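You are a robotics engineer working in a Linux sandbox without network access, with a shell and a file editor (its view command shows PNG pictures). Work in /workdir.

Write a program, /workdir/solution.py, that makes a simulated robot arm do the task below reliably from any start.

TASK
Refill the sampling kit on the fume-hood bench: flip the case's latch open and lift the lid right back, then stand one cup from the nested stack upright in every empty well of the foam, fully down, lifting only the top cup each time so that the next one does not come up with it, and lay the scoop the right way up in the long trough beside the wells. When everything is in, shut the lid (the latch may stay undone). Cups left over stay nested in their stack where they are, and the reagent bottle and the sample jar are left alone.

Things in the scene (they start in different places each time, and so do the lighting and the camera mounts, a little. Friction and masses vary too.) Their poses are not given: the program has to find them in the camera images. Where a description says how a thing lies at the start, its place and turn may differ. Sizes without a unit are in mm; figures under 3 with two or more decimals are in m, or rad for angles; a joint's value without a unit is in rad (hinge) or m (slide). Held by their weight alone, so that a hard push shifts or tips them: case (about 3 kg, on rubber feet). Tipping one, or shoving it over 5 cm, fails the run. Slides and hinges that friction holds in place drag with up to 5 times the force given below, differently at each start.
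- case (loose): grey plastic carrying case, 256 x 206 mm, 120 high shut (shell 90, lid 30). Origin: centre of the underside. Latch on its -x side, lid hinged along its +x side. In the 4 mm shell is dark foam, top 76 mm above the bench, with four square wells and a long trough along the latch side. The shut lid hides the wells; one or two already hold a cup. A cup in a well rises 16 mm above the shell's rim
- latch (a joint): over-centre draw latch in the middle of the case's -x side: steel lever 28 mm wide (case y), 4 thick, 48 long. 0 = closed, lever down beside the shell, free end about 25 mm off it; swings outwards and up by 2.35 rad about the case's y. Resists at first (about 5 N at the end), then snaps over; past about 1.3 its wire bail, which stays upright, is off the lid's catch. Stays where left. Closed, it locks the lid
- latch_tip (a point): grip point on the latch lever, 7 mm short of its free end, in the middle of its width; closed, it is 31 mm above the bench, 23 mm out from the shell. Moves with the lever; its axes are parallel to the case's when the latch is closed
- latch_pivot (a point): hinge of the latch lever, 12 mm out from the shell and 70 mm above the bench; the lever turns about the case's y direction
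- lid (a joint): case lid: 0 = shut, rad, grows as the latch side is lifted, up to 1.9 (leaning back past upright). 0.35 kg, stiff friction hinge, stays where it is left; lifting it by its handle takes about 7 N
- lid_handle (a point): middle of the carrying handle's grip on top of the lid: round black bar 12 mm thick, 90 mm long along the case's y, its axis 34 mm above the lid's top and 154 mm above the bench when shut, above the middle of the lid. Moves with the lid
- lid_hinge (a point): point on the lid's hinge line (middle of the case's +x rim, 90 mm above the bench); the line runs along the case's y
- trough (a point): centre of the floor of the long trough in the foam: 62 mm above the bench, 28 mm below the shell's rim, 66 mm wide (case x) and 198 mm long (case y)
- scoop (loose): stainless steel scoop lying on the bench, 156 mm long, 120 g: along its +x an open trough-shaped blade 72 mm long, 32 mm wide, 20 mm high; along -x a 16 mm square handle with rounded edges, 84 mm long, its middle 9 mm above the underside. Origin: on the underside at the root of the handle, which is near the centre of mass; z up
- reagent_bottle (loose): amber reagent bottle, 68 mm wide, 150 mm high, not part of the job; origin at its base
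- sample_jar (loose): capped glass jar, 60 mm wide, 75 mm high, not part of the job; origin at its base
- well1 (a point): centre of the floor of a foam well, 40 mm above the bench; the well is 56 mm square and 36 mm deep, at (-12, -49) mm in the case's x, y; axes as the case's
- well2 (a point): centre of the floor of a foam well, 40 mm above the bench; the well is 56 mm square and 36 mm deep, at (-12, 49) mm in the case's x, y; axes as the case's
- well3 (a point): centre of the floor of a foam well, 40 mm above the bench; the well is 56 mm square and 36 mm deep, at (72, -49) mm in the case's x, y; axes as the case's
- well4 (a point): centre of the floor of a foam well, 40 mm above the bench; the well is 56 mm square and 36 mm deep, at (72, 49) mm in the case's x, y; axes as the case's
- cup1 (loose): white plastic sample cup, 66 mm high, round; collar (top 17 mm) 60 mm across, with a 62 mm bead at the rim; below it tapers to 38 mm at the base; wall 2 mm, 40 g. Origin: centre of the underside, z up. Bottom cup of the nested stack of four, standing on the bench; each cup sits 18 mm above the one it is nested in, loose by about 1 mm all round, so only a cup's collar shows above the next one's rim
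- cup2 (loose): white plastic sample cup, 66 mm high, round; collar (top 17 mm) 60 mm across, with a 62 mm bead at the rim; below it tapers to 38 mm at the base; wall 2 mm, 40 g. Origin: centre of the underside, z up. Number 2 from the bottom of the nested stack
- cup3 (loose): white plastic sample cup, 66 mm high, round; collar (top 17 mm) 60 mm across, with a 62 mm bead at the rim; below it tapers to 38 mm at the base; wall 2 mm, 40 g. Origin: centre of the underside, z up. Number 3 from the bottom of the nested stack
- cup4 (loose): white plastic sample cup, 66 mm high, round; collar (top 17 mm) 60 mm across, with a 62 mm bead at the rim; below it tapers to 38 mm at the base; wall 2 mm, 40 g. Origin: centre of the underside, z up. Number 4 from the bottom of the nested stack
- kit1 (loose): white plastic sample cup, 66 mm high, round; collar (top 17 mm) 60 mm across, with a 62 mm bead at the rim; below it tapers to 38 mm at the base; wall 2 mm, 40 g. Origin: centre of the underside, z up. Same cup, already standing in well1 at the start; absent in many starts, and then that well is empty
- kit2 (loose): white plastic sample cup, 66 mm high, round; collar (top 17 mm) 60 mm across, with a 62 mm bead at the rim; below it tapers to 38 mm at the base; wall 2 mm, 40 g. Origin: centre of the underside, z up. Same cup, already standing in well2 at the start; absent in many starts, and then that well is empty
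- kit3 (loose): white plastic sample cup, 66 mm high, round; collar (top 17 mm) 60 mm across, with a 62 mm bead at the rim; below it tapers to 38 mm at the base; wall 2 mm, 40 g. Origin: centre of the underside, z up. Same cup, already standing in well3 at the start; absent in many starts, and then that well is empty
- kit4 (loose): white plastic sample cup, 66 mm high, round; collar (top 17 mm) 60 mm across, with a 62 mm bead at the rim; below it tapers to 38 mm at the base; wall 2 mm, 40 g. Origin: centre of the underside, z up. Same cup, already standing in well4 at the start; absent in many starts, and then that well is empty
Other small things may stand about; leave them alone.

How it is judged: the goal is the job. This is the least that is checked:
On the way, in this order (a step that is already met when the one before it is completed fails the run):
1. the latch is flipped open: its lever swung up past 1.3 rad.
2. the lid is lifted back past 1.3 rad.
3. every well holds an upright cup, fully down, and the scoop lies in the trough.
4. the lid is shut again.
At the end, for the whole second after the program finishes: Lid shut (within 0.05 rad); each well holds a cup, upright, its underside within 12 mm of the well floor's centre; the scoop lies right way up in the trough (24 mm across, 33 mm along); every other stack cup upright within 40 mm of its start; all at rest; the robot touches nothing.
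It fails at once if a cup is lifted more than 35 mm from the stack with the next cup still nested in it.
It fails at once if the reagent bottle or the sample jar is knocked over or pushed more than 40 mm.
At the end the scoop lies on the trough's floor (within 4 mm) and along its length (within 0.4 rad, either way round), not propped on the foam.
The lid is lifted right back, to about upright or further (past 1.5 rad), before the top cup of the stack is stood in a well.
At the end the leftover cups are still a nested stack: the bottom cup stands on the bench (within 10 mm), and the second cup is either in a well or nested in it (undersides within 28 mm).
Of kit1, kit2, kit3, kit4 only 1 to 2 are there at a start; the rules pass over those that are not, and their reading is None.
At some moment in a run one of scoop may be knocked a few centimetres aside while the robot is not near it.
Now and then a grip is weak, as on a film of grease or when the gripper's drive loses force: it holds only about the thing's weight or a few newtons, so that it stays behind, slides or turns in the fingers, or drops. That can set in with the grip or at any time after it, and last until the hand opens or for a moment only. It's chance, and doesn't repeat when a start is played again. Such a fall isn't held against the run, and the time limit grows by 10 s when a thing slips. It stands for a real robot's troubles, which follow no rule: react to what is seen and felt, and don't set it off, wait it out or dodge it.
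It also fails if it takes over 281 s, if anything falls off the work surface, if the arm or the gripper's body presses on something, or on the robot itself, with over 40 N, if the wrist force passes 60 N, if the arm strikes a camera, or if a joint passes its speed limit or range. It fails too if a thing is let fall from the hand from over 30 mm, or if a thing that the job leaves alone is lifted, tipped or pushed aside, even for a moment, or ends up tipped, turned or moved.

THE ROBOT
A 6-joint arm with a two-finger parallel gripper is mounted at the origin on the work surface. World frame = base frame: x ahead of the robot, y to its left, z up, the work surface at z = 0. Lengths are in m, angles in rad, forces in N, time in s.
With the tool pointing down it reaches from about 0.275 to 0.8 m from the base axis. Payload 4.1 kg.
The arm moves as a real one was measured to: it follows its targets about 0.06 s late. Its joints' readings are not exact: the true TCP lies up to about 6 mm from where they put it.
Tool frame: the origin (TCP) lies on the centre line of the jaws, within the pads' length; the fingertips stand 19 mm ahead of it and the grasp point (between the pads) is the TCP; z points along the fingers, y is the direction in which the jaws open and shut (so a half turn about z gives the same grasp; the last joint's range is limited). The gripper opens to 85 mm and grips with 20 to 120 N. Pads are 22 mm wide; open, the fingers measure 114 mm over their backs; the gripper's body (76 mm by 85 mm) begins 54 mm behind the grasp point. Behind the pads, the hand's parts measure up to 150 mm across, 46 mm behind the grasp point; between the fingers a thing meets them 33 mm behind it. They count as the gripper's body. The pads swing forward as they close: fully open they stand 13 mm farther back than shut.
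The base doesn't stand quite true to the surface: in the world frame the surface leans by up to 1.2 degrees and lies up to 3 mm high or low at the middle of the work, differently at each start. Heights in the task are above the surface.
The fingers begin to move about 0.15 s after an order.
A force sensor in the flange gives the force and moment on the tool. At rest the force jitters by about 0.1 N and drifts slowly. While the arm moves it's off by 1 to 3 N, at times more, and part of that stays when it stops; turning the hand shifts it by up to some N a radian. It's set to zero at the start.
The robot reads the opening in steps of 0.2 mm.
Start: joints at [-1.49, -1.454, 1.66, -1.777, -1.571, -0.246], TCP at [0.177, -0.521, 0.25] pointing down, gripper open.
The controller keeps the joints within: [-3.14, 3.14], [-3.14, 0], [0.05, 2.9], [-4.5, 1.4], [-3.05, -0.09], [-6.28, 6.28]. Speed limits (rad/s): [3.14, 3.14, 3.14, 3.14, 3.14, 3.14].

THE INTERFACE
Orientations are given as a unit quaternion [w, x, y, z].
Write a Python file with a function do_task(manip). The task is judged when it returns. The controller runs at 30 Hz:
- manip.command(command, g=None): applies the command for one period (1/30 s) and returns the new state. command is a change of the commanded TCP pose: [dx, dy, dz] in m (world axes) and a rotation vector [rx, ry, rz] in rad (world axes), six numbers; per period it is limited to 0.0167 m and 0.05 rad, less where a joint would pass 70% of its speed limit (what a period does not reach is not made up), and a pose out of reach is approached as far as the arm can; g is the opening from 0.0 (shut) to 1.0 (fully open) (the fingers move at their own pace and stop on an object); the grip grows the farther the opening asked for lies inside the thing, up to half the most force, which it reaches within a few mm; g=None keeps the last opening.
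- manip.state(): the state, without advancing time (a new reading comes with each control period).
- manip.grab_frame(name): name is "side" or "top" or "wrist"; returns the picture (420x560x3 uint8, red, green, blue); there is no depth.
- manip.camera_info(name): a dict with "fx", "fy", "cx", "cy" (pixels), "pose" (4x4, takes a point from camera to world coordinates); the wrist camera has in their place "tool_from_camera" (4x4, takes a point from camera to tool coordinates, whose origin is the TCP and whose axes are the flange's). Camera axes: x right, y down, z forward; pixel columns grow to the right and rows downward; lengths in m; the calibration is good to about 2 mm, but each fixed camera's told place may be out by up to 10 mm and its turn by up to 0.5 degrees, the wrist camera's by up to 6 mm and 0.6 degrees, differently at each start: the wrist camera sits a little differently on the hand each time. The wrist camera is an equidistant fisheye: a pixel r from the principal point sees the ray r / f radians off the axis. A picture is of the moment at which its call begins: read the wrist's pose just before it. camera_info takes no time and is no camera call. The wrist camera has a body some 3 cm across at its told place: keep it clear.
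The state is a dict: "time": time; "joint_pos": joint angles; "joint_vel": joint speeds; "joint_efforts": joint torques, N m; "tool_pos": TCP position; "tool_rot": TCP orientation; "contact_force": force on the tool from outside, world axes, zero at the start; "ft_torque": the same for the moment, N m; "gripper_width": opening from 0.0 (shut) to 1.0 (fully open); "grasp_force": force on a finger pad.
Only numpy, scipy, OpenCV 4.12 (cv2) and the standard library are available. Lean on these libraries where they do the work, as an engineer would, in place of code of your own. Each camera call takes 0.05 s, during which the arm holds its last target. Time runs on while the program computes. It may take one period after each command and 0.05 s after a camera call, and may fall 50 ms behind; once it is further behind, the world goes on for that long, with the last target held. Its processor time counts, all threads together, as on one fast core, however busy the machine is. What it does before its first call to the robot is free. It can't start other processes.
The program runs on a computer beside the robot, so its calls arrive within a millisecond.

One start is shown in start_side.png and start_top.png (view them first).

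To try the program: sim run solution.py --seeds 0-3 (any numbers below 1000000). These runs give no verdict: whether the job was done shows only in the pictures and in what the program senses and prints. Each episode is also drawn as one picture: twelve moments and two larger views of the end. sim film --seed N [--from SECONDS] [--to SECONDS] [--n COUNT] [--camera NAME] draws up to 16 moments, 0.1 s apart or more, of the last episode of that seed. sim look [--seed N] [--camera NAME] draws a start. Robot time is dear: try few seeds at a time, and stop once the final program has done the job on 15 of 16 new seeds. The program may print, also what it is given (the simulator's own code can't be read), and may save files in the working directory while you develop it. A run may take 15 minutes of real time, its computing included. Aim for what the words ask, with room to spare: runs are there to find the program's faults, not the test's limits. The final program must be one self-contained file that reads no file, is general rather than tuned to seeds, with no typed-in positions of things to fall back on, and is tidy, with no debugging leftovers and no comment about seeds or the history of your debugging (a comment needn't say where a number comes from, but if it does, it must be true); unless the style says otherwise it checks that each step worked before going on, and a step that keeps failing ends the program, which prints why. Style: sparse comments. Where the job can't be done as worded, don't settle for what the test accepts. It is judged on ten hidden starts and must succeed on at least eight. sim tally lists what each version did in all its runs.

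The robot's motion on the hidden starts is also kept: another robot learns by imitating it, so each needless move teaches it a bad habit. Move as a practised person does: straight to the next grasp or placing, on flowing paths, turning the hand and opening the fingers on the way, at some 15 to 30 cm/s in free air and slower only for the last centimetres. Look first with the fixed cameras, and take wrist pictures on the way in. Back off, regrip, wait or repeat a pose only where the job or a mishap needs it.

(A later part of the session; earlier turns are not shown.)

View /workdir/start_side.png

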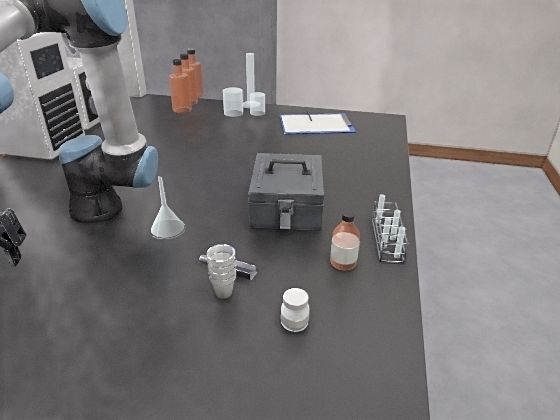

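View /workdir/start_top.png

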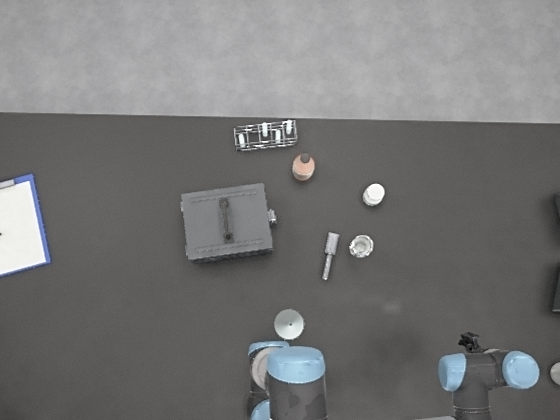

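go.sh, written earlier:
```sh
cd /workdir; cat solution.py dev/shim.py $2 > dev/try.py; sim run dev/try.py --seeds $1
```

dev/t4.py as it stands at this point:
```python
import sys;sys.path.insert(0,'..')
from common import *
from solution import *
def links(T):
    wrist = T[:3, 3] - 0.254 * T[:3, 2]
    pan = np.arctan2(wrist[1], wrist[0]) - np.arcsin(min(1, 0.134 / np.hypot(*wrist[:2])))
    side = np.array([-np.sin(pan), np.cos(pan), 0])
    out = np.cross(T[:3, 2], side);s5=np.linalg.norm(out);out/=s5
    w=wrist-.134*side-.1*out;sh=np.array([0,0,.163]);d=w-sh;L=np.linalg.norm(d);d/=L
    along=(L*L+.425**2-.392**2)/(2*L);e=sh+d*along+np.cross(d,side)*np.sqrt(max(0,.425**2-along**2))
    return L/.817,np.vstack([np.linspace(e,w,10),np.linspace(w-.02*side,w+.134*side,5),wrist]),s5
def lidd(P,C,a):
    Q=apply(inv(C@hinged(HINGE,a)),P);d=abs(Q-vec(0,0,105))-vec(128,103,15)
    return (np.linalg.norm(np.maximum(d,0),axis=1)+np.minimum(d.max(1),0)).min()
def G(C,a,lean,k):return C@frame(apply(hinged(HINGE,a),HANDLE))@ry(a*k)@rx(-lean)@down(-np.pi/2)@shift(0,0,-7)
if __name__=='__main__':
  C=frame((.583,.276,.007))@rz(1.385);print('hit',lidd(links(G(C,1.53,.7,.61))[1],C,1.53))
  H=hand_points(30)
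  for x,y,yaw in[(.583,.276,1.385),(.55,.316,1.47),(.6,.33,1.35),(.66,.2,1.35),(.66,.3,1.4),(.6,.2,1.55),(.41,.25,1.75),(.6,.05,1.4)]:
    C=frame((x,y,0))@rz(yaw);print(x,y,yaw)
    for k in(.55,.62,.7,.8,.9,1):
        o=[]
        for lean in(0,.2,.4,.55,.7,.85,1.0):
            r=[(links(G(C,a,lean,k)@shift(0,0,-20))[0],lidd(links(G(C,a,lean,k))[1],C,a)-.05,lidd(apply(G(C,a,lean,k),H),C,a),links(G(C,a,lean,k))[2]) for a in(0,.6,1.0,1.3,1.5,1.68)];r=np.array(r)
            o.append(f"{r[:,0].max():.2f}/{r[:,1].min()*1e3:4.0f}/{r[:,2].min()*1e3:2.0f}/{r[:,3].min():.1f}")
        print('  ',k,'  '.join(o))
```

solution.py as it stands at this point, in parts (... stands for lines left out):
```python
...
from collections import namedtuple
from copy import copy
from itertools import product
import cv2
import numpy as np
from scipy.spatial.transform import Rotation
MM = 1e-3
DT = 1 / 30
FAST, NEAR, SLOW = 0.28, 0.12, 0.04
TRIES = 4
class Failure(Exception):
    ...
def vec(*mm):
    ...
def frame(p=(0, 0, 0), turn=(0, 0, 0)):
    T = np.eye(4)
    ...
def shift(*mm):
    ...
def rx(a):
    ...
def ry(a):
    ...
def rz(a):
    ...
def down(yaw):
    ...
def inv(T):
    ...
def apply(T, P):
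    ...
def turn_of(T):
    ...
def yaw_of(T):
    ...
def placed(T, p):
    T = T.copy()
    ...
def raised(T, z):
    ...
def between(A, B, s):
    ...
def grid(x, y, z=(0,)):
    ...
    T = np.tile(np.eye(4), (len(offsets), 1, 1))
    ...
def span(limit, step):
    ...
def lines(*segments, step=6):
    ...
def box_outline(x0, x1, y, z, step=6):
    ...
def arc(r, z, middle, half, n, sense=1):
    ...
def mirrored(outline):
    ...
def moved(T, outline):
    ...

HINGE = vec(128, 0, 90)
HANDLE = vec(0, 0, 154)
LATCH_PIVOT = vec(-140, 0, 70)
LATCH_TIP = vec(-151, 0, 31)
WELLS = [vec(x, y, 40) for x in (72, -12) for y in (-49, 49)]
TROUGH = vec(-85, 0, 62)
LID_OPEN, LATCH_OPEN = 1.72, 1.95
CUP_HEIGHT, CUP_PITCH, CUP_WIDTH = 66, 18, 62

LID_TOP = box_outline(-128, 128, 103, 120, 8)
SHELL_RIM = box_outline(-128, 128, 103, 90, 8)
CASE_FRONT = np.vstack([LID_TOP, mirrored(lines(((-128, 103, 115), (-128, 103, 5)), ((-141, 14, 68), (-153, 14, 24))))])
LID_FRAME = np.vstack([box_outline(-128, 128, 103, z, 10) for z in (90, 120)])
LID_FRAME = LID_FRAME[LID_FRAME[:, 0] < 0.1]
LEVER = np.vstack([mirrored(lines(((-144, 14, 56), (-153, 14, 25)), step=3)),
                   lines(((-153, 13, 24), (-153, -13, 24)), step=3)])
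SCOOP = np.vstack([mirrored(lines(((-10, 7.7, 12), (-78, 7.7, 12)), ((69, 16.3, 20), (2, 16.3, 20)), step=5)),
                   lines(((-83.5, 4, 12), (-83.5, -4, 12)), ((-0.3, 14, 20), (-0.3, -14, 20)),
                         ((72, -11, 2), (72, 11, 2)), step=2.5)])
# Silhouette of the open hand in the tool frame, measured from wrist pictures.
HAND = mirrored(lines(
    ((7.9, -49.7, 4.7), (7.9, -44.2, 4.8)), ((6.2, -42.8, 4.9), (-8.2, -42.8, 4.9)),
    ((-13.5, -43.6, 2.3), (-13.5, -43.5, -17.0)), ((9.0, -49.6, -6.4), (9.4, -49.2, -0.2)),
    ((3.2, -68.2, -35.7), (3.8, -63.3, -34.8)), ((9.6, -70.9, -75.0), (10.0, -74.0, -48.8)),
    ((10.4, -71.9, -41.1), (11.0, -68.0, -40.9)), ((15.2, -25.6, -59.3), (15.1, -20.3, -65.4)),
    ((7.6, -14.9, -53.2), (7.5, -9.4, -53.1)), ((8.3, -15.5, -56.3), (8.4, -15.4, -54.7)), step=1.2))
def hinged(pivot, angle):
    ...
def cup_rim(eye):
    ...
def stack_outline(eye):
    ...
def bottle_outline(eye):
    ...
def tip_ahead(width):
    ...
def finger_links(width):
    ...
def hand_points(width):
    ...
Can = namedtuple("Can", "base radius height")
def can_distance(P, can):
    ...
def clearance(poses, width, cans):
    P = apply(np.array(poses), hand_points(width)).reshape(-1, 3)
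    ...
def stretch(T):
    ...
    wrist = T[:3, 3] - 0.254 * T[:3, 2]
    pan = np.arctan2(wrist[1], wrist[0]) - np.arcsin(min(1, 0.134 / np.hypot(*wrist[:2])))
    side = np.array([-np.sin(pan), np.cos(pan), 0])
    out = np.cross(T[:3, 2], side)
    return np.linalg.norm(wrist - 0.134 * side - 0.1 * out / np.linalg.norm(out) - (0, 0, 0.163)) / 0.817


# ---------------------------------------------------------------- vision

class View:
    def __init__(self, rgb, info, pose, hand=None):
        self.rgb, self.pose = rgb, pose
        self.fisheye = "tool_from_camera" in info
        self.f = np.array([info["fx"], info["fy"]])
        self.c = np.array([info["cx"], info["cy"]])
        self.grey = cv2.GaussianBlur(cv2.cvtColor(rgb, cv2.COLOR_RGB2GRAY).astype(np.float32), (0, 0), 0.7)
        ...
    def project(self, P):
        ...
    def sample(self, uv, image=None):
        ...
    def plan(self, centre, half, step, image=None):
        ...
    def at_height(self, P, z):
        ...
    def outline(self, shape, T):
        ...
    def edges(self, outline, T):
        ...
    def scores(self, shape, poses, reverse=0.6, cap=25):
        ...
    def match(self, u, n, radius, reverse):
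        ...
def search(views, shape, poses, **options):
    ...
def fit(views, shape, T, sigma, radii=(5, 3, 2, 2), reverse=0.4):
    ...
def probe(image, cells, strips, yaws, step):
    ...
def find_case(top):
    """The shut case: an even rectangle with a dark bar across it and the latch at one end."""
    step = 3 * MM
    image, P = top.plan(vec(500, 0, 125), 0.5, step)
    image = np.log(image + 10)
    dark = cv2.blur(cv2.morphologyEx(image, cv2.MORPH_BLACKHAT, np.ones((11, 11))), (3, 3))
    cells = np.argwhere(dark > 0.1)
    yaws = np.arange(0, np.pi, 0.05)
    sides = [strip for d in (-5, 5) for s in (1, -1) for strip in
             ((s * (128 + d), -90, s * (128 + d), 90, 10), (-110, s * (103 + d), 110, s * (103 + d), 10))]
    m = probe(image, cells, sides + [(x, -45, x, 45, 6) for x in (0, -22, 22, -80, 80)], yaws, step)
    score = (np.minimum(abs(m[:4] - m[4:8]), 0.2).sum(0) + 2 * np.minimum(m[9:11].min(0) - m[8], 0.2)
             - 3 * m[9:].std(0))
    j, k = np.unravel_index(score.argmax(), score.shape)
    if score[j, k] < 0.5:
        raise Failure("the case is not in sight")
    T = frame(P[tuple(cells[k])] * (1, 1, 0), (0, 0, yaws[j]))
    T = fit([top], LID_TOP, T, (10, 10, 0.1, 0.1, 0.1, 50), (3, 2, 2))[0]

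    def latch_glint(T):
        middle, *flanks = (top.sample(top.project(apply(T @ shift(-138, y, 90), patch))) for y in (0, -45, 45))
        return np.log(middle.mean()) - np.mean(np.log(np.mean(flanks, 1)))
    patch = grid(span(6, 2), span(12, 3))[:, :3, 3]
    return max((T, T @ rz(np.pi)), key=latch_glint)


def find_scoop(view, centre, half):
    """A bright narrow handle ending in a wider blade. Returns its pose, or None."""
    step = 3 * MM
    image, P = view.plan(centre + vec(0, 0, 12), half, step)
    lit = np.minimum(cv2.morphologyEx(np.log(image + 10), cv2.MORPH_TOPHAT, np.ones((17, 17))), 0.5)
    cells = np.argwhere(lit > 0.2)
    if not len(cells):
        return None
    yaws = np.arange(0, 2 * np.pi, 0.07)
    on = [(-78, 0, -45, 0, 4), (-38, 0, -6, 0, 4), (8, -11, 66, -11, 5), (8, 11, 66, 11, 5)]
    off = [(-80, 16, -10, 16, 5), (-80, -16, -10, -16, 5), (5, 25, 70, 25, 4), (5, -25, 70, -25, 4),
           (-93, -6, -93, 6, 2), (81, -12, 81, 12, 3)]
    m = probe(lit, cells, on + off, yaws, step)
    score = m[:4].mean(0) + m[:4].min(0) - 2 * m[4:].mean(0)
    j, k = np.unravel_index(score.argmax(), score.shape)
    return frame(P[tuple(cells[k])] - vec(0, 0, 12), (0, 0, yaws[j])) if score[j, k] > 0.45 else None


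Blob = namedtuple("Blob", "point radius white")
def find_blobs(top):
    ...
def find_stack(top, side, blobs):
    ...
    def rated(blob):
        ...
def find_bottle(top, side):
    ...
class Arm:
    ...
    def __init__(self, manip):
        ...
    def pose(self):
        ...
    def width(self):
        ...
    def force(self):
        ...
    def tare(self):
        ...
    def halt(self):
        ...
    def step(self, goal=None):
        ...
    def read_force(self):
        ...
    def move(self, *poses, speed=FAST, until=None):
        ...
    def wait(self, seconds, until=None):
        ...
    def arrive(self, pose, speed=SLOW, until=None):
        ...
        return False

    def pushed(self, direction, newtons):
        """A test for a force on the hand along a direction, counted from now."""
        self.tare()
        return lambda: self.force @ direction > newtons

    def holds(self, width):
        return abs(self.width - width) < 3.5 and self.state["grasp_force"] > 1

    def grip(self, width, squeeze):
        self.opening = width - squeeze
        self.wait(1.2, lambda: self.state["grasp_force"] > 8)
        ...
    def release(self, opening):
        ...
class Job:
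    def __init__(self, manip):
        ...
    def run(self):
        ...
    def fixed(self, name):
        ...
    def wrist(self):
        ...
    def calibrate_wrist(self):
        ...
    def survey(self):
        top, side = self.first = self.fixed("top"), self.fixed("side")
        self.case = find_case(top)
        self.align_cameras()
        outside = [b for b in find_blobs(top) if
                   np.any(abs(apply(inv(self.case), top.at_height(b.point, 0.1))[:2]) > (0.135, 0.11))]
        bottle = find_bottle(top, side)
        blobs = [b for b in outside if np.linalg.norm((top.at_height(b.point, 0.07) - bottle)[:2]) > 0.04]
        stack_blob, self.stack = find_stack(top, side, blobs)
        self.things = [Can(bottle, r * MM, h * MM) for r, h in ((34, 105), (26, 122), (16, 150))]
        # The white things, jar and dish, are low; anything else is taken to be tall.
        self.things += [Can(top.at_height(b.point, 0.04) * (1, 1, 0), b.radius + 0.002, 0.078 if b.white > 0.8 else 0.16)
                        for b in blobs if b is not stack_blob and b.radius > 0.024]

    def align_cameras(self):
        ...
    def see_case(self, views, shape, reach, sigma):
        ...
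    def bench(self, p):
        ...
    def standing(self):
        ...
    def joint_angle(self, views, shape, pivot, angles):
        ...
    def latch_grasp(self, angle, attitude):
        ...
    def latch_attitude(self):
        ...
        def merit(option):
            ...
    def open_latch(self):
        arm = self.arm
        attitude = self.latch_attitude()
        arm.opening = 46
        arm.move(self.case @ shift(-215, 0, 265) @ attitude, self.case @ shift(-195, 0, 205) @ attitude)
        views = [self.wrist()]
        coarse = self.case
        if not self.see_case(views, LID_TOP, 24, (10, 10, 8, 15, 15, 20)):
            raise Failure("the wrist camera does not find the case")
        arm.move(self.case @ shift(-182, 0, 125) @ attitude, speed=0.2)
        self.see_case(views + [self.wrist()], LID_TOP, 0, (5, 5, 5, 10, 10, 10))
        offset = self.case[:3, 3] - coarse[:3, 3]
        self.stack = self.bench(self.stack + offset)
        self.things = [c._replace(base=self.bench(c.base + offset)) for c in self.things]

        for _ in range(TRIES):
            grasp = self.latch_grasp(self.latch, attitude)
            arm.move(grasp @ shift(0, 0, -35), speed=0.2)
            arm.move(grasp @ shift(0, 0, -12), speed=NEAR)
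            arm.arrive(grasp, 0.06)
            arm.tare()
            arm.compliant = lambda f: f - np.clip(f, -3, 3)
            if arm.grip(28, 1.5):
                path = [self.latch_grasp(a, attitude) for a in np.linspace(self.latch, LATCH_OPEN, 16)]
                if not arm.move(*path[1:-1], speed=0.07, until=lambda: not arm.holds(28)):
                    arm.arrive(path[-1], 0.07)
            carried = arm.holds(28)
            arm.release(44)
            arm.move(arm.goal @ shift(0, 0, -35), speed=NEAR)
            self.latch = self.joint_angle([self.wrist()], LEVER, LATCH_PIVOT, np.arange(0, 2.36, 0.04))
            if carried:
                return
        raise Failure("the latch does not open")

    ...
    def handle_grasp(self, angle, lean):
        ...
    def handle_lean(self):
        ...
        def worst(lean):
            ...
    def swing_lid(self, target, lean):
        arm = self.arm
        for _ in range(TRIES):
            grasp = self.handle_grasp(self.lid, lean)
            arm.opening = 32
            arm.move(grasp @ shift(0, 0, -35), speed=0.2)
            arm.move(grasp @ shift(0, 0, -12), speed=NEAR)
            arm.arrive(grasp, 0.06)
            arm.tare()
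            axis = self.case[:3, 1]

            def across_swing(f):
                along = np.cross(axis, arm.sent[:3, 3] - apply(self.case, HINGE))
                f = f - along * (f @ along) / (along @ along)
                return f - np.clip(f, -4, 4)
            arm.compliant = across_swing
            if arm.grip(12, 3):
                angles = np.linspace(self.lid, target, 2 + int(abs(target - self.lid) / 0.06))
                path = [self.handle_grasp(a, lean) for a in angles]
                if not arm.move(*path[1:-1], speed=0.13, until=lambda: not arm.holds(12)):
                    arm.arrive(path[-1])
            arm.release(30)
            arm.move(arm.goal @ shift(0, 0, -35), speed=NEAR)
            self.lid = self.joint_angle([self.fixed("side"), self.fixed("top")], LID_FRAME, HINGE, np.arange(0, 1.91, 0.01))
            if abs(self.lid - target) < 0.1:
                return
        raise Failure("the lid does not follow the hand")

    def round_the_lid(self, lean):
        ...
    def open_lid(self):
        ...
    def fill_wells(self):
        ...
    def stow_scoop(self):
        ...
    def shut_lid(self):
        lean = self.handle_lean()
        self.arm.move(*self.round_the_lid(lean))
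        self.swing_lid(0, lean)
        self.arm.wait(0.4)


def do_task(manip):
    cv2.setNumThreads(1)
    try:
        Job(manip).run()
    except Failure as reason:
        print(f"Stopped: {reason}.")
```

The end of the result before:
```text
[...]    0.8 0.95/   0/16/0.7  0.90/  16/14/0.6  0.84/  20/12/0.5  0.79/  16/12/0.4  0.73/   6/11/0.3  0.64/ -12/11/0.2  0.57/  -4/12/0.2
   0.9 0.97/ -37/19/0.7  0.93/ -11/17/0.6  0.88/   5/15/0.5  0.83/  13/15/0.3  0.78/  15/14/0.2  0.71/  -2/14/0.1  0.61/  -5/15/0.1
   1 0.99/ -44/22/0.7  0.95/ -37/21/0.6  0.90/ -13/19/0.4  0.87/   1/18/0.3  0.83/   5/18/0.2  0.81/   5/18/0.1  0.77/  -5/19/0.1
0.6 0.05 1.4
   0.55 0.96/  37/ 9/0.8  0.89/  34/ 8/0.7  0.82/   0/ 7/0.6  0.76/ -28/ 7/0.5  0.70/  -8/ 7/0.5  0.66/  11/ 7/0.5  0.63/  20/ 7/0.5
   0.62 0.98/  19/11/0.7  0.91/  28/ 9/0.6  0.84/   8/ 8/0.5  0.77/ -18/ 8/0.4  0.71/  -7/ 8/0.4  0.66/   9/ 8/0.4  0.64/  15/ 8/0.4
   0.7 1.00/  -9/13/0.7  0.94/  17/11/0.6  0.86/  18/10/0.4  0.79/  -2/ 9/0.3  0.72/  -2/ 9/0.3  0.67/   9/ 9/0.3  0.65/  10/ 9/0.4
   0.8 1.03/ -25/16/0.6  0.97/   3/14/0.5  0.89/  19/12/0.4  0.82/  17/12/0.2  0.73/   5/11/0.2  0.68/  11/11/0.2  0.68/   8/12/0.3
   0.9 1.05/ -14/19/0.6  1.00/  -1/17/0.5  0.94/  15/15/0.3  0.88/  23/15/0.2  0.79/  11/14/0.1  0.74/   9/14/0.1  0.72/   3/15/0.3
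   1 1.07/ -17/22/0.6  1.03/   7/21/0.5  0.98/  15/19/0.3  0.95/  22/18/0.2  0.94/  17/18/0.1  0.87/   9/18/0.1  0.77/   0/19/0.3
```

```bash
cd /workdir/dev; cat > t5.py <<'E'
from t4 import *
H=hand_points(30)
for x,y,yaw in[(.583,.276,1.385),(.55,.35,1.35),(.55,.35,1.75),(.63,.2,1.35),(.6,.2,1.55),(.41,.25,1.75),(.65,.05,1.4),(.45,.05,1.4)]:
    C=frame((x,y,0))@rz(yaw);print(x,y,yaw)
    for k in(.35,.5):
        o=[]
        for lean in(0,.1,.2,.3,.4,.55,.7):
            r=[(links(G(C,a,lean,k)@shift(0,0,-40))[0],lidd(links(G(C,a,lean,k))[1],C,a)-.04,lidd(apply(G(C,a,lean,k),H),C,a)) for a in(0,.6,1.0,1.1)];r=np.array(r)
            o.append(f"{r[:,0].max():.2f}/{r[:,1].min()*1e3:4.0f}/{r[:,2].min()*1e3:2.0f}")
        print('  ',k,'  '.join(o))
L=pickle.load(open('/workdir/data/r000.pkl','rb'));C=L['fit'][-4][3] if 0 else [f for f in L['fit'] if f[0]==4][0][3]
n,s,im=L['f'][5];T=frame(s['tool_pos'],Rotation.from_quat(s['tool_rot'],scalar_first=True).as_rotvec())
v=View(im,L['wrist'],T@L['vars']['camera'],[apply(T,p) for p in finger_links(44)])
A=np.arange(0,2.36,.08);print(np.c_[A,v.scores(LEVER,np.array([C@hinged(LATCH_PIVOT,a) for a in A]),1)].T.round(1))
ims=[]
for a in(1.3,1.52,1.75,1.95):
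    o=zoom(im*np.where(v.open,1,.6)[...,None],200,170,150,170,4)
    for u in v.edges(LEVER,C@hinged(LATCH_PIVOT,a))[0]:cv2.circle(o,((u-(200,170)+.5)*4).astype(int),1,(255,0,0),-1)
    ims.append(o)
save('v.png',ims,4)
E
python3 t5.py
```

View /workdir/v.png

```text
0.583 0.276 1.385
   0.35 0.97/ 124/ 9  0.95/ 119/ 9  0.92/ 109/ 8  0.89/  96/ 8  0.86/  80/ 8  0.81/  51/ 7  0.76/  19/ 7
   0.5 1.01/  98/12  0.98/ 104/11  0.95/ 103/10  0.92/  96/10  0.89/  81/ 9  0.84/  52/ 9  0.79/  18/ 8
0.55 0.35 1.35
   0.35 1.01/ 118/ 9  0.99/ 119/ 9  0.96/ 113/ 8  0.93/ 103/ 8  0.91/  88/ 8  0.86/  61/ 7  0.82/  29/ 7
   0.5 1.05/  67/12  1.03/  86/11  1.00/  96/10  0.98/  95/10  0.95/  89/ 9  0.90/  67/ 9  0.86/  33/ 8
0.55 0.35 1.75
   0.35 0.93/ 122/ 9  0.90/ 112/ 9  0.86/ 100/ 8  0.83/  84/ 8  0.79/  67/ 8  0.74/  42/ 7  0.69/  28/ 7
   0.5 0.96/ 111/12  0.93/ 109/11  0.89/  98/10  0.86/  82/10  0.82/  64/ 9  0.77/  36/ 9  0.71/  20/ 8
0.63 0.2 1.35
   0.35 0.97/ 121/ 9  0.94/ 117/ 9  0.91/ 105/ 8  0.88/  91/ 8  0.84/  74/ 8  0.79/  45/ 7  0.75/  20/ 7
   0.5 1.00/  98/12  0.97/ 104/11  0.94/ 101/10  0.91/  91/10  0.88/  74/ 9  0.82/  43/ 9  0.77/  14/ 8
0.6 0.2 1.55
   0.35 0.90/ 121/ 9  0.87/ 111/ 9  0.83/  98/ 8  0.80/  82/ 8  0.76/  65/ 8  0.71/  42/ 7  0.66/  32/ 7
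   0.5 0.93/ 116/12  0.89/ 108/11  0.86/  95/10  0.82/  80/10  0.79/  61/ 9  0.73/  35/ 9  0.68/  23/ 8
0.41 0.25 1.75
   0.35 0.76/ 122/ 9  0.73/ 113/ 9  0.69/ 101/ 8  0.66/  86/ 8  0.63/  69/ 8  0.58/  42/ 7  0.52/  24/ 7
   0.5 0.78/ 121/12  0.75/ 112/11  0.72/ 100/10  0.69/  85/10  0.65/  68/ 9  0.60/  38/ 9  0.54/  16/ 8
0.65 0.05 1.4
   0.35 0.90/ 118/ 9  0.86/ 107/ 9  0.83/  94/ 8  0.79/  78/ 8  0.75/  63/ 8  0.70/  47/ 7  0.65/  44/ 7
   0.5 0.92/ 114/12  0.88/ 104/11  0.85/  90/10  0.81/  74/10  0.77/  57/ 9  0.72/  38/ 9  0.66/  35/ 8
0.45 0.05 1.4
   0.35 0.71/ 120/ 9  0.68/ 110/ 9  0.65/  98/ 8  0.62/  82/ 8  0.58/  65/ 8  0.53/  42/ 7  0.47/  30/ 7
   0.5 0.74/ 118/12  0.71/ 109/11  0.68/  96/10  0.64/  81/10  0.61/  63/ 9  0.55/  36/ 9  0.49/  20/ 8
[[ 0.   0.1  0.2  0.2  0.3  0.4  0.5  0.6  0.6  0.7  0.8  0.9  1.   1.   1.1  1.2  1.3  1.4  1.4  1.5  1.6  1.7  1.8  1.8  1.9  2.   2.1  2.2  2.2  2.3]
 [ 9.1 10.1  8.2  7.8  9.2  9.6 10.  11.5 10.5 14.9 14.2 16.7 16.1 21.6 22.  22.1 22.7 23.  24.1 24.8 20.5 22.6 21.1 17.7 18.5 13.7  9.9  6.6  8.9 10.9]]
```

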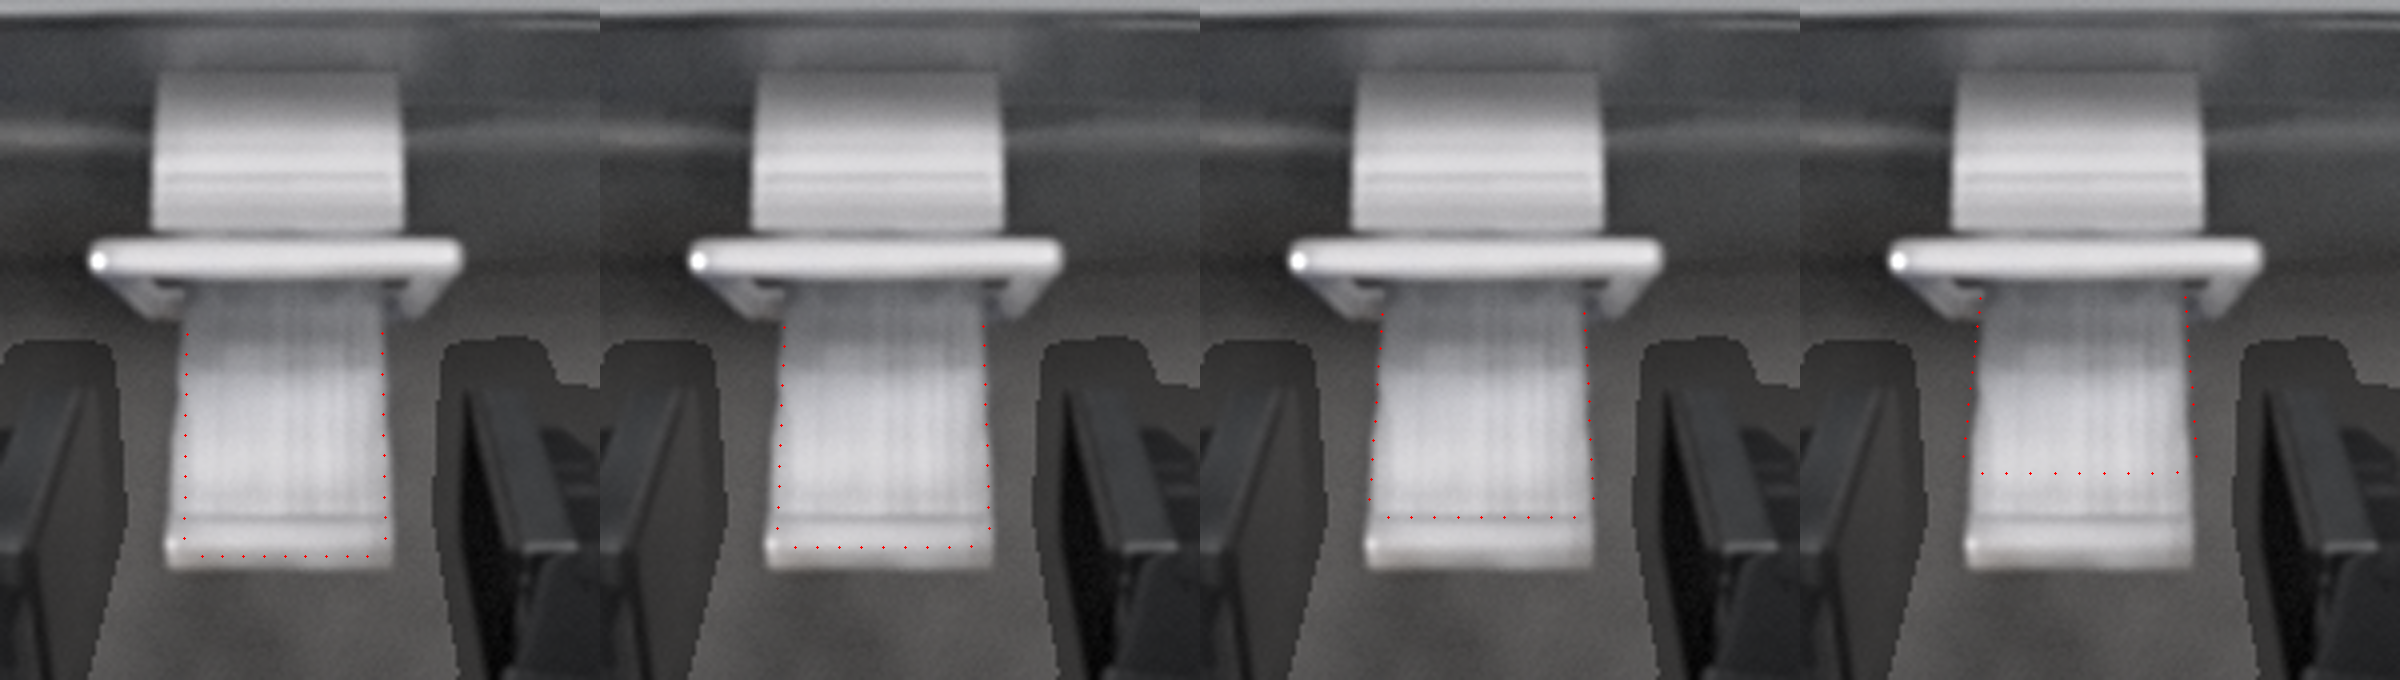

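```bash
cd /workdir; python3 - <<'E'
s=open('solution.py').read()
s=s.replace("LID_OPEN, LATCH_OPEN = 1.72, 1.95","LID_RAISED, LID_OPEN, LATCH_OPEN = 1.1, 1.76, 2.12")
s=s.replace("""LEVER = np.vstack([mirrored(lines(((-144, 14, 56), (-153, 14, 25)), step=3)),
                   lines(((-153, 13, 24), (-153, -13, 24)), step=3)])""","""LEVER = np.vstack([mirrored(lines(((-146, 14.2, 50), (-154, 14.2, 23)), step=2)),
                   lines(((-154, 13, 21), (-154, -13, 21)), step=3)])""")
s=s.replace("""    def holds(self""","""    def yield_about(self, pivot, axis):
        \"\"\"Give way to every force but the one that turns a joint.\"\"\"
        def stray(force):
            along = np.cross(axis, self.sent[:3, 3] - pivot)
            force = force - along * (force @ along) / (along @ along)
            return force - np.clip(force, -3, 3)
        self.tare()
        self.compliant = stray

    def holds(self""")
s=s.replace("""            arm.tare()
            arm.compliant = lambda f: f - np.clip(f, -3, 3)
""","""            arm.yield_about(apply(self.case, LATCH_PIVOT), self.case[:3, 1])
""")
s=s.replace("""    step = 3 * MM
    image, P = view.plan(centre + vec(0, 0, 12), half, step)
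""","""    step = 3 * MM
    image, P = view.plan(centre + vec(0, 0, 12), half, step)
    seen = view.sample(view.project(P), view.open) > 0
    image[~seen] = np.median(image[seen]) if seen.any() else 0
""")
a=s.index('    # lid\n');b=s.index('def do_task')
s=s[:a]+'''    # lid

    def lid_point(self, angle, *mm):
        return self.case @ frame(apply(hinged(HINGE, angle), vec(*mm)))

    def lid_angle(self):
        return self.joint_angle([self.fixed("side")], LID_FRAME, HINGE, np.arange(0, 1.91, 0.01))

    def raise_lid(self):
        """Lift the lid by its handle, as far as the forearm stays well clear of it."""
        arm = self.arm

        def held(angle, lean):
            # The round bar rolls between the pads, so the hand turns less than the lid.
            return self.lid_point(angle, *HANDLE / MM) @ ry(0.4 * angle) @ rx(-lean) @ down(-np.pi / 2) @ shift(0, 0, -5)

        lean = least_lean(lambda lean: [held(LID_RAISED, lean) @ shift(0, 0, -90)])
        arm.move(raised(arm.goal, self.case[2, 3] + 0.175))
        arm.opening = 32
        arm.move(placed(between(arm.goal, held(0, lean), 0.85), apply(self.case, vec(-25, 15, 235))))
        self.see_case([self.wrist()], LID_TOP, 7, (4, 4, 4, 5, 5, 10))
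        for attempt in range(TRIES):
            grasp = held(self.lid, lean)
            arm.move(grasp @ shift(0, 0, -35), speed=0.2)
            arm.move(grasp @ shift(0, 0, -12), speed=NEAR)
            arm.arrive(grasp, 0.06)
            arm.yield_about(apply(self.case, HINGE), self.case[:3, 1])
            if attempt == 0:
                arm.opening = 12
                arm.step()
                self.align_cameras()
            if arm.grip(12, 2.2):
                path = [held(a, lean) for a in np.arange(LID_RAISED, self.lid, -0.05)[::-1]]
                if not arm.move(*path[:-1], speed=0.14, until=lambda: not arm.holds(12)):
                    arm.arrive(path[-1], NEAR)
            arm.release(32)
            self.lid = self.lid_angle()
            arm.move(arm.goal @ shift(0, 0, -30), speed=0.2)
            if self.lid > LID_RAISED - 0.2:
                return lean
        raise Failure("the lid does not come up with its handle")

    def open_lid(self):
        """Raise the lid, then push its front edge right back with the side of the fingers."""
        arm = self.arm
        self.raise_lid()

        def pushing(angle, lean):
            return self.lid_point(angle, -128, 30, 90) @ ry(-0.25) @ rx(-lean) @ down(np.pi) @ shift(11, 0, 0)

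        lean = least_lean(lambda lean: [pushing(LID_OPEN, lean)])
        start = pushing(self.lid, lean) @ shift(20, 0, 0)
        top = apply(self.lid_point(self.lid, -128, 25, 120), np.zeros(3))
        ahead = self.case[:3, 0]
        arm.move(*[placed(between(arm.goal, start, s), top + x * ahead + (0, 0, z))
                   for s, x, z in ((0.3, 0.07, 0.025), (0.6, 0.01, 0.055), (0.9, -0.06, 0.045))])
        for _ in range(TRIES):
            arm.move(pushing(self.lid, lean) @ shift(20, 0, 0), speed=0.2)
            path = [pushing(a, lean) for a in np.arange(LID_OPEN, self.lid, -0.05)[::-1]]
            arm.move(*path[:2], speed=0.1)
            arm.move(*path[2:], speed=0.17)
            arm.wait(0.2)
            self.lid = self.lid_angle()
            if self.lid > 1.6:
                return
        raise Failure("the lid does not stay back")

    def shut_lid(self):
        """Reach over the lid and press it down with the fingertips, near its front edge."""
        arm = self.arm

        def pressing(angle, lean):
            return self.lid_point(angle, -103, 45, 120) @ rx(-lean) @ down(-np.pi / 2) @ shift(0, 0, -19)

        def approach(lean):
            start = pressing(self.lid, lean)
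            start = placed(start, start[:3, 3] + 0.04 * self.case[:3, 0])
            top = self.lid_point(self.lid, -128, 45, 90)[:3, 3]
            return [placed(start, top - 0.03 * self.case[:3, 0] + (0, 0, 0.045)), raised(start, top[2] + 0.052), start]

        lean = least_lean(approach)
        arm.opening = 4
        arm.move(*approach(lean))
        for _ in range(TRIES):
            path = [pressing(a, lean) for a in np.arange(0.1, self.lid + 0.01, 0.05)[::-1]]
            arm.move(*path[:2], speed=NEAR)
            arm.move(*path[2:], speed=0.22)
            arm.move(pressing(0.03, lean), speed=0.07)
            arm.arrive(pressing(-0.004, lean), 0.025, lambda: arm.force[2] > 22)
            arm.move(self.case @ shift(-110, 45, 215) @ rx(-lean) @ down(-np.pi / 2), speed=0.2)
            arm.wait(0.35)
            self.lid = self.lid_angle()
            if self.lid < 0.035:
                return
        raise Failure("the lid does not shut")

    # cups

    def empty_wells(self, view):
        """A cup shows as a white ring where there is otherwise only dark foam."""
        foam = np.median(view.sample(view.project(apply(self.case, grid((30,), span(80, 10), (76,))[:, :3, 3]))))
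        empty = []
        for well in WELLS:
            u = view.project(apply(self.case @ frame(well), arc(25, 62, 0, 3, 24)[:, :3]))
            seen = view.sample(u, view.open) > 0
            print("well", seen.sum(), np.median(view.sample(u)[seen]), foam)
            if np.median(view.sample(u)[seen]) < foam + 50:
                empty.append(well)
        return empty

    def cup_grasp(self, rim, yaw):
        # The fingertips reach 12 mm down the top cup's collar, well short of the next rim.
        return placed(self.case @ down(yaw), rim) @ shift(0, 0, 12 - tip_ahead(CUP_WIDTH))

    def pick_cup(self):
        arm = self.arm
        up = self.case[:3, 2]
        height = (CUP_HEIGHT + CUP_PITCH * (self.cups - 1)) * MM
        rim = self.stack + height * up

        def merit(yaw):
            return min(clearance([self.cup_grasp(rim, yaw)], 78, self.things), 0.025) - 0.004 * abs(yaw - CUP_YAW)
        yaw = max(CUP_YAW + span(1.5, 0.15), key=merit)
        print("cup yaw", yaw, merit(yaw))
        arm.opening = 78
        grasp = self.cup_grasp(rim, yaw)
        arm.move(raised(grasp, max(rim[2] + 0.1, CRUISE - 0.03)), grasp @ shift(0, 0, -75))
        views = [self.wrist()]
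        T = search(views, cup_rim, placed(self.case, rim) @ grid(span(20, 2), span(20, 2), span(6, 6)))
        T, share = fit(views, cup_rim, T, (5, 5, 8, 5, 5, 1))
        print("rim", share, (T[:3, 3] - rim) / MM)
        arm.move(self.cup_grasp(T[:3, 3], yaw) @ shift(0, 0, -28), speed=0.16)
        T2, share = fit(views + [self.wrist()], cup_rim, T, (5, 5, 8, 5, 5, 1), (3, 2, 2))
        print("rim", share, (T2[:3, 3] - T[:3, 3]) / MM)
        if share < 0.5:
            raise Failure("the top cup's rim is not where the stack was")
        self.stack = T2[:3, 3] - height * up
        grasp = self.cup_grasp(T2[:3, 3], yaw)
        arm.move(grasp @ shift(0, 0, -10), speed=0.08)
        arm.arrive(grasp, 0.06)
        if not arm.grip(CUP_WIDTH, 3):
            return False
        self.wrist()
        arm.move(grasp @ shift(0, 0, -25), speed=0.08)
        arm.move(grasp @ shift(0, 0, -60), speed=0.16)
        self.cups -= 1
        return True

    def place_cup(self, well):
        arm = self.arm
        seat = self.cup_grasp(apply(self.case, well + vec(0, 0, CUP_HEIGHT + 0.5)), CUP_YAW)
        z = self.case[2, 3] + CRUISE
        arm.move(raised(arm.goal, z), raised(seat, z), seat @ shift(0, 0, -75))
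        self.wrist()
        arm.move(seat @ shift(0, 0, -45), speed=0.2)
        touched = arm.pushed(self.case[:3, 2], 6)
        arm.move(seat @ shift(0, 0, -12), speed=0.1, until=touched) or arm.arrive(seat, 0.05, touched)
        arm.release(74)
        self.wrist()
        arm.move(arm.goal @ shift(0, 0, -25), speed=NEAR)
        arm.move(raised(arm.goal, z - 0.03))

    def fill_wells(self):
        arm = self.arm
        arm.opening = 78
        arm.move(self.case @ shift(15, 10, 270) @ down(CUP_YAW))
        while True:
            view = self.wrist()
            self.see_case([view], SHELL_RIM, 7, (4, 4, 3, 4, 4, 10))
            empty = self.empty_wells(view)
            if not empty:
                return
            if self.pick_cup():
                self.place_cup(empty[0])

    # scoop

    def scoop_grip(self, scoop):
        """The hand's pose relative to the scoop that keeps clear of its neighbours."""
        def grip(option):
            x, pitch, flip = option
            return shift(x, 0, 3 + 11 * np.sin(abs(pitch))) @ ry(pitch) @ down(flip) @ shift(0, 0, -tip_ahead(16))

        def merit(option):
            T = scoop @ grip(option)
            turn = abs(yaw_of(rz(np.pi / 2) @ inv(self.case) @ T))
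            room = clearance([T, placed(T, T[:3, 3] + vec(0, 0, 50))], 34, self.standing())
            return min(room, 0.014) - 0.002 * turn - 0.01 * abs(option[1]) + 0.0001 * option[0] - (turn > 2.3)
        option = max(product((-16, -35, -55), (0, -0.3, 0.3, -0.5, 0.5), (0, np.pi)), key=merit)
        print("scoop", option, merit(option))
        return grip(option)

    def see_scoop(self, view):
        guesses = [self.scoop, find_scoop(view, self.scoop[:3, 3], 0.17)]
        results = []
        for guess in guesses:
            if guess is not None:
                T = placed(self.case, self.bench(guess[:3, 3])) @ rz(yaw_of(inv(self.case) @ guess))
                poses = np.vstack([T @ rz(a) @ grid(span(8, 2), span(8, 2)) for a in span(0.08, 0.04)])
                results.append(fit([view], SCOOP, search([view], SCOOP, poses), (5, 5, 2, 3, 3, 50), (3, 2, 2)))
        T, share = max(results, key=lambda r: r[1])
        print("scoop seen", [r[1] for r in results], apply(inv(self.case), T[:3, 3])[2], (T - self.scoop)[:3, 3] / MM)
        if share > 0.55:
            self.scoop = T
        return share > 0.55

    def stow_scoop(self):
        arm = self.arm
        z = self.case[2, 3] + CRUISE - 0.035
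        grip = self.scoop_grip(self.scoop)
        arm.opening = 34
        arm.move(raised(self.scoop @ grip, z), raised(self.scoop @ grip, z - 0.03))
        self.see_scoop(self.wrist())
        grasp = self.scoop @ grip
        arm.move(raised(grasp, grasp[2, 3] + 0.05), speed=0.22)
        self.scoop, share = fit([self.wrist()], SCOOP, self.scoop, (3, 3, 1.5, 3, 3, 30), (3, 2, 2))
        print("scoop", share, (self.scoop @ grip - grasp)[:3, 3] / MM)
        grasp = self.scoop @ grip
        arm.move(raised(grasp, grasp[2, 3] + 0.012), speed=NEAR)
        arm.arrive(grasp, 0.05, arm.pushed(self.case[:3, 2], 6))
        arm.grip(16, 4)
        self.wrist()
        seats = [self.case @ frame(TROUGH) @ rz(a) @ shift(6, 0, 1) @ grip for a in (np.pi / 2, -np.pi / 2)]
        seat = min(seats, key=lambda T: T[:3, 0] @ self.case[:3, 1])
        arm.move(raised(grasp, grasp[2, 3] + 0.02), speed=NEAR)
        arm.move(raised(grasp, z), raised(seat, z), raised(seat, seat[2, 3] + 0.075))
        self.wrist()
        arm.move(raised(seat, seat[2, 3] + 0.045), speed=0.2)
        touched = arm.pushed(self.case[:3, 2], 6)
        arm.move(raised(seat, seat[2, 3] + 0.012), speed=0.1, until=touched) or arm.arrive(seat, 0.05, touched)
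        arm.release(26)
        arm.move(raised(seat, seat[2, 3] + 0.03), speed=NEAR)
        arm.move(raised(seat, z))
        self.wrist()


'''+s[b:]
s=s.replace('''

# ---------------------------------------------------------------- vision''','''

def least_lean(poses_at):
    """How far to lean the hand towards the robot to keep some poses well within reach."""
    leans = np.arange(0, 0.6, 0.05)
    return next((lean for lean in leans if max(map(stretch, poses_at(lean))) < 0.95), leans[-1])


# ---------------------------------------------------------------- vision''')
s=s.replace("TRIES = 4\n","TRIES = 4\nCRUISE = 0.235  # height at which a carried cup clears everything on the bench\nCUP_YAW = -2.8  # from the case's x: the wrist camera faces away from the open lid\n")
s=s.replace("""        self.things = [Can(bottle""","""        self.scoop = find_scoop(top, vec(520, 0, 0), 0.42)
        if self.scoop is None:
            raise Failure("the scoop is not in sight")
        self.things = [Can(bottle""")
s=s.replace("""        self.stack = self.bench(self.stack + offset)
""","""        self.stack = self.bench(self.stack + offset)
        self.scoop = placed(self.scoop, self.bench(self.scoop[:3, 3] + offset))
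""")
open('solution.py','w').write(s)
E
dev/go.sh 0
```

```text
seed 0: ran (66.26 s, 0.26 s of it while the program computed)
  peaks (forces smoothed over 0.04 s; joint_speed as a share of its limit): {'wrist_N': 23.11, 'joint_speed': 0.64}
  printed:
    numpy/_core/fromnumeric.py:3860: RuntimeWarning: Mean of empty slice.
      return _methods._mean(a, axis=axis, dtype=dtype,
    numpy/_core/_methods.py:144: RuntimeWarning: invalid value encountered in divide
      ret = ret.dtype.type(ret / rcount)
    [0.3] latch 0.6 0 0.015
    [3.1] case 1.0 [-1.313 13.517  5.451] [  0.462 -11.609  24.463]
    [3.5] case 1.0 [ 0.116 -0.34   0.023] [-1.918  0.255  0.378]
    [7.3] angle 1.76 22.574 7.635
    [8.6] case 0.976 [-0.284  0.675 -0.018] [ 2.146  0.59  -1.352]
    [11.9] angle 1.08 20.351 8.496
    [15.6] angle 1.78 22.664 9.372
    [16.2] case 0.865 [3.617 1.294 0.404] [ 0.245 -0.717  1.337]
    [16.2] well 24 241.38208 121.217834
    [16.2] well 24 104.26688 121.217834
    [16.2] well 24 81.27212 121.217834
    [16.2] well 24 78.24451 121.217834
    [16.2] cup yaw -2.8 0.025
    [18.7] rim 0.961 [10.353 -2.872  2.166]
    [19.1] rim 0.947 [-0.113 -0.078  0.485]
    [25.7] case 0.884 [ 0.509 -0.63   0.256] [ 0.411 -1.357  0.695]
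    [25.7] well 24 224.11249 121.97974
    [25.7] well 24 224.95123 121.97974
    [25.7] well 24 113.260315 121.97974
    [25.7] well 24 84.47127 121.97974
    [25.7] cup yaw -2.8 0.025
    [28.4] rim 0.921 [-0.064  0.017 -0.56 ]
    [28.7] rim 0.928 [-0.111  0.043  0.093]
    [35.2] case 0.77 [-5.127  5.051 -3.449] [-0.354 -0.607 -4.096]
    [35.2] well 13 187.49237 107.69751
    [35.2] well 0 nan 107.69751
    [35.2] well 24 116.1425 107.69751
    [35.2] well 13 71.473 107.69751
    [35.2] cup yaw -2.8 0.025
    [37.7] rim 0.882 [-0.094  0.029 17.436]
    [37.9] rim 0.928 [-0.    -0.034  0.288]
    [44.0] case 0.746 [-0.106  1.95  -2.349] [-0.088 -0.676 -3.218]
    [44.0] well 11 191.34947 105.494606
    [44.0] well 0 nan 105.494606
    [44.0] well 24 232.04065 105.494606
    [44.0] well 11 57.852478 105.494606
    [44.0] cup yaw -2.8 0.025
    [46.5] rim 0.908 [ 0.161 -0.671  1.952]
    [46.8] rim 0.908 [-0.085  0.334 -1.048]
    [52.8] case 0.786 [-0.638 -0.776 -7.184] [ 0.304 -0.283  6.691]
    [52.8] well 11 185.0698 207.9574
    [52.8] well 15 174.03752 207.9574
    [52.8] well 24 219.11343 207.9574
    [52.8] well 24 210.03622 207.9574
    [52.8] cup yaw -2.8 0.025
    [55.3] rim 0.934 [-0.049  0.292 -0.441]
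    [55.7] rim 0.954 [ 0.065  0.074 -0.524]
    [61.6] case 0.649 [-7.848 -1.993  1.56 ] [ 1.16   0.021 -7.213]
    [61.6] well 24 136.02464 83.31763
    [61.6] well 15 109.42199 83.31763
    [61.6] well 24 220.65923 83.31763
    [61.6] well 24 188.76828 83.31763
    [61.6] cup yaw -2.8 0.025
    [64.5] rim 0.0 [  4.579 -19.243   5.722]
    [64.9] rim 0.0 [0. 0. 0.]
    [64.9] Stopped: the top cup's rim is not where the stack was.
    log 1
seed 0 drawn, picture: /workdir/pics/film_27_0.png
1 run
```

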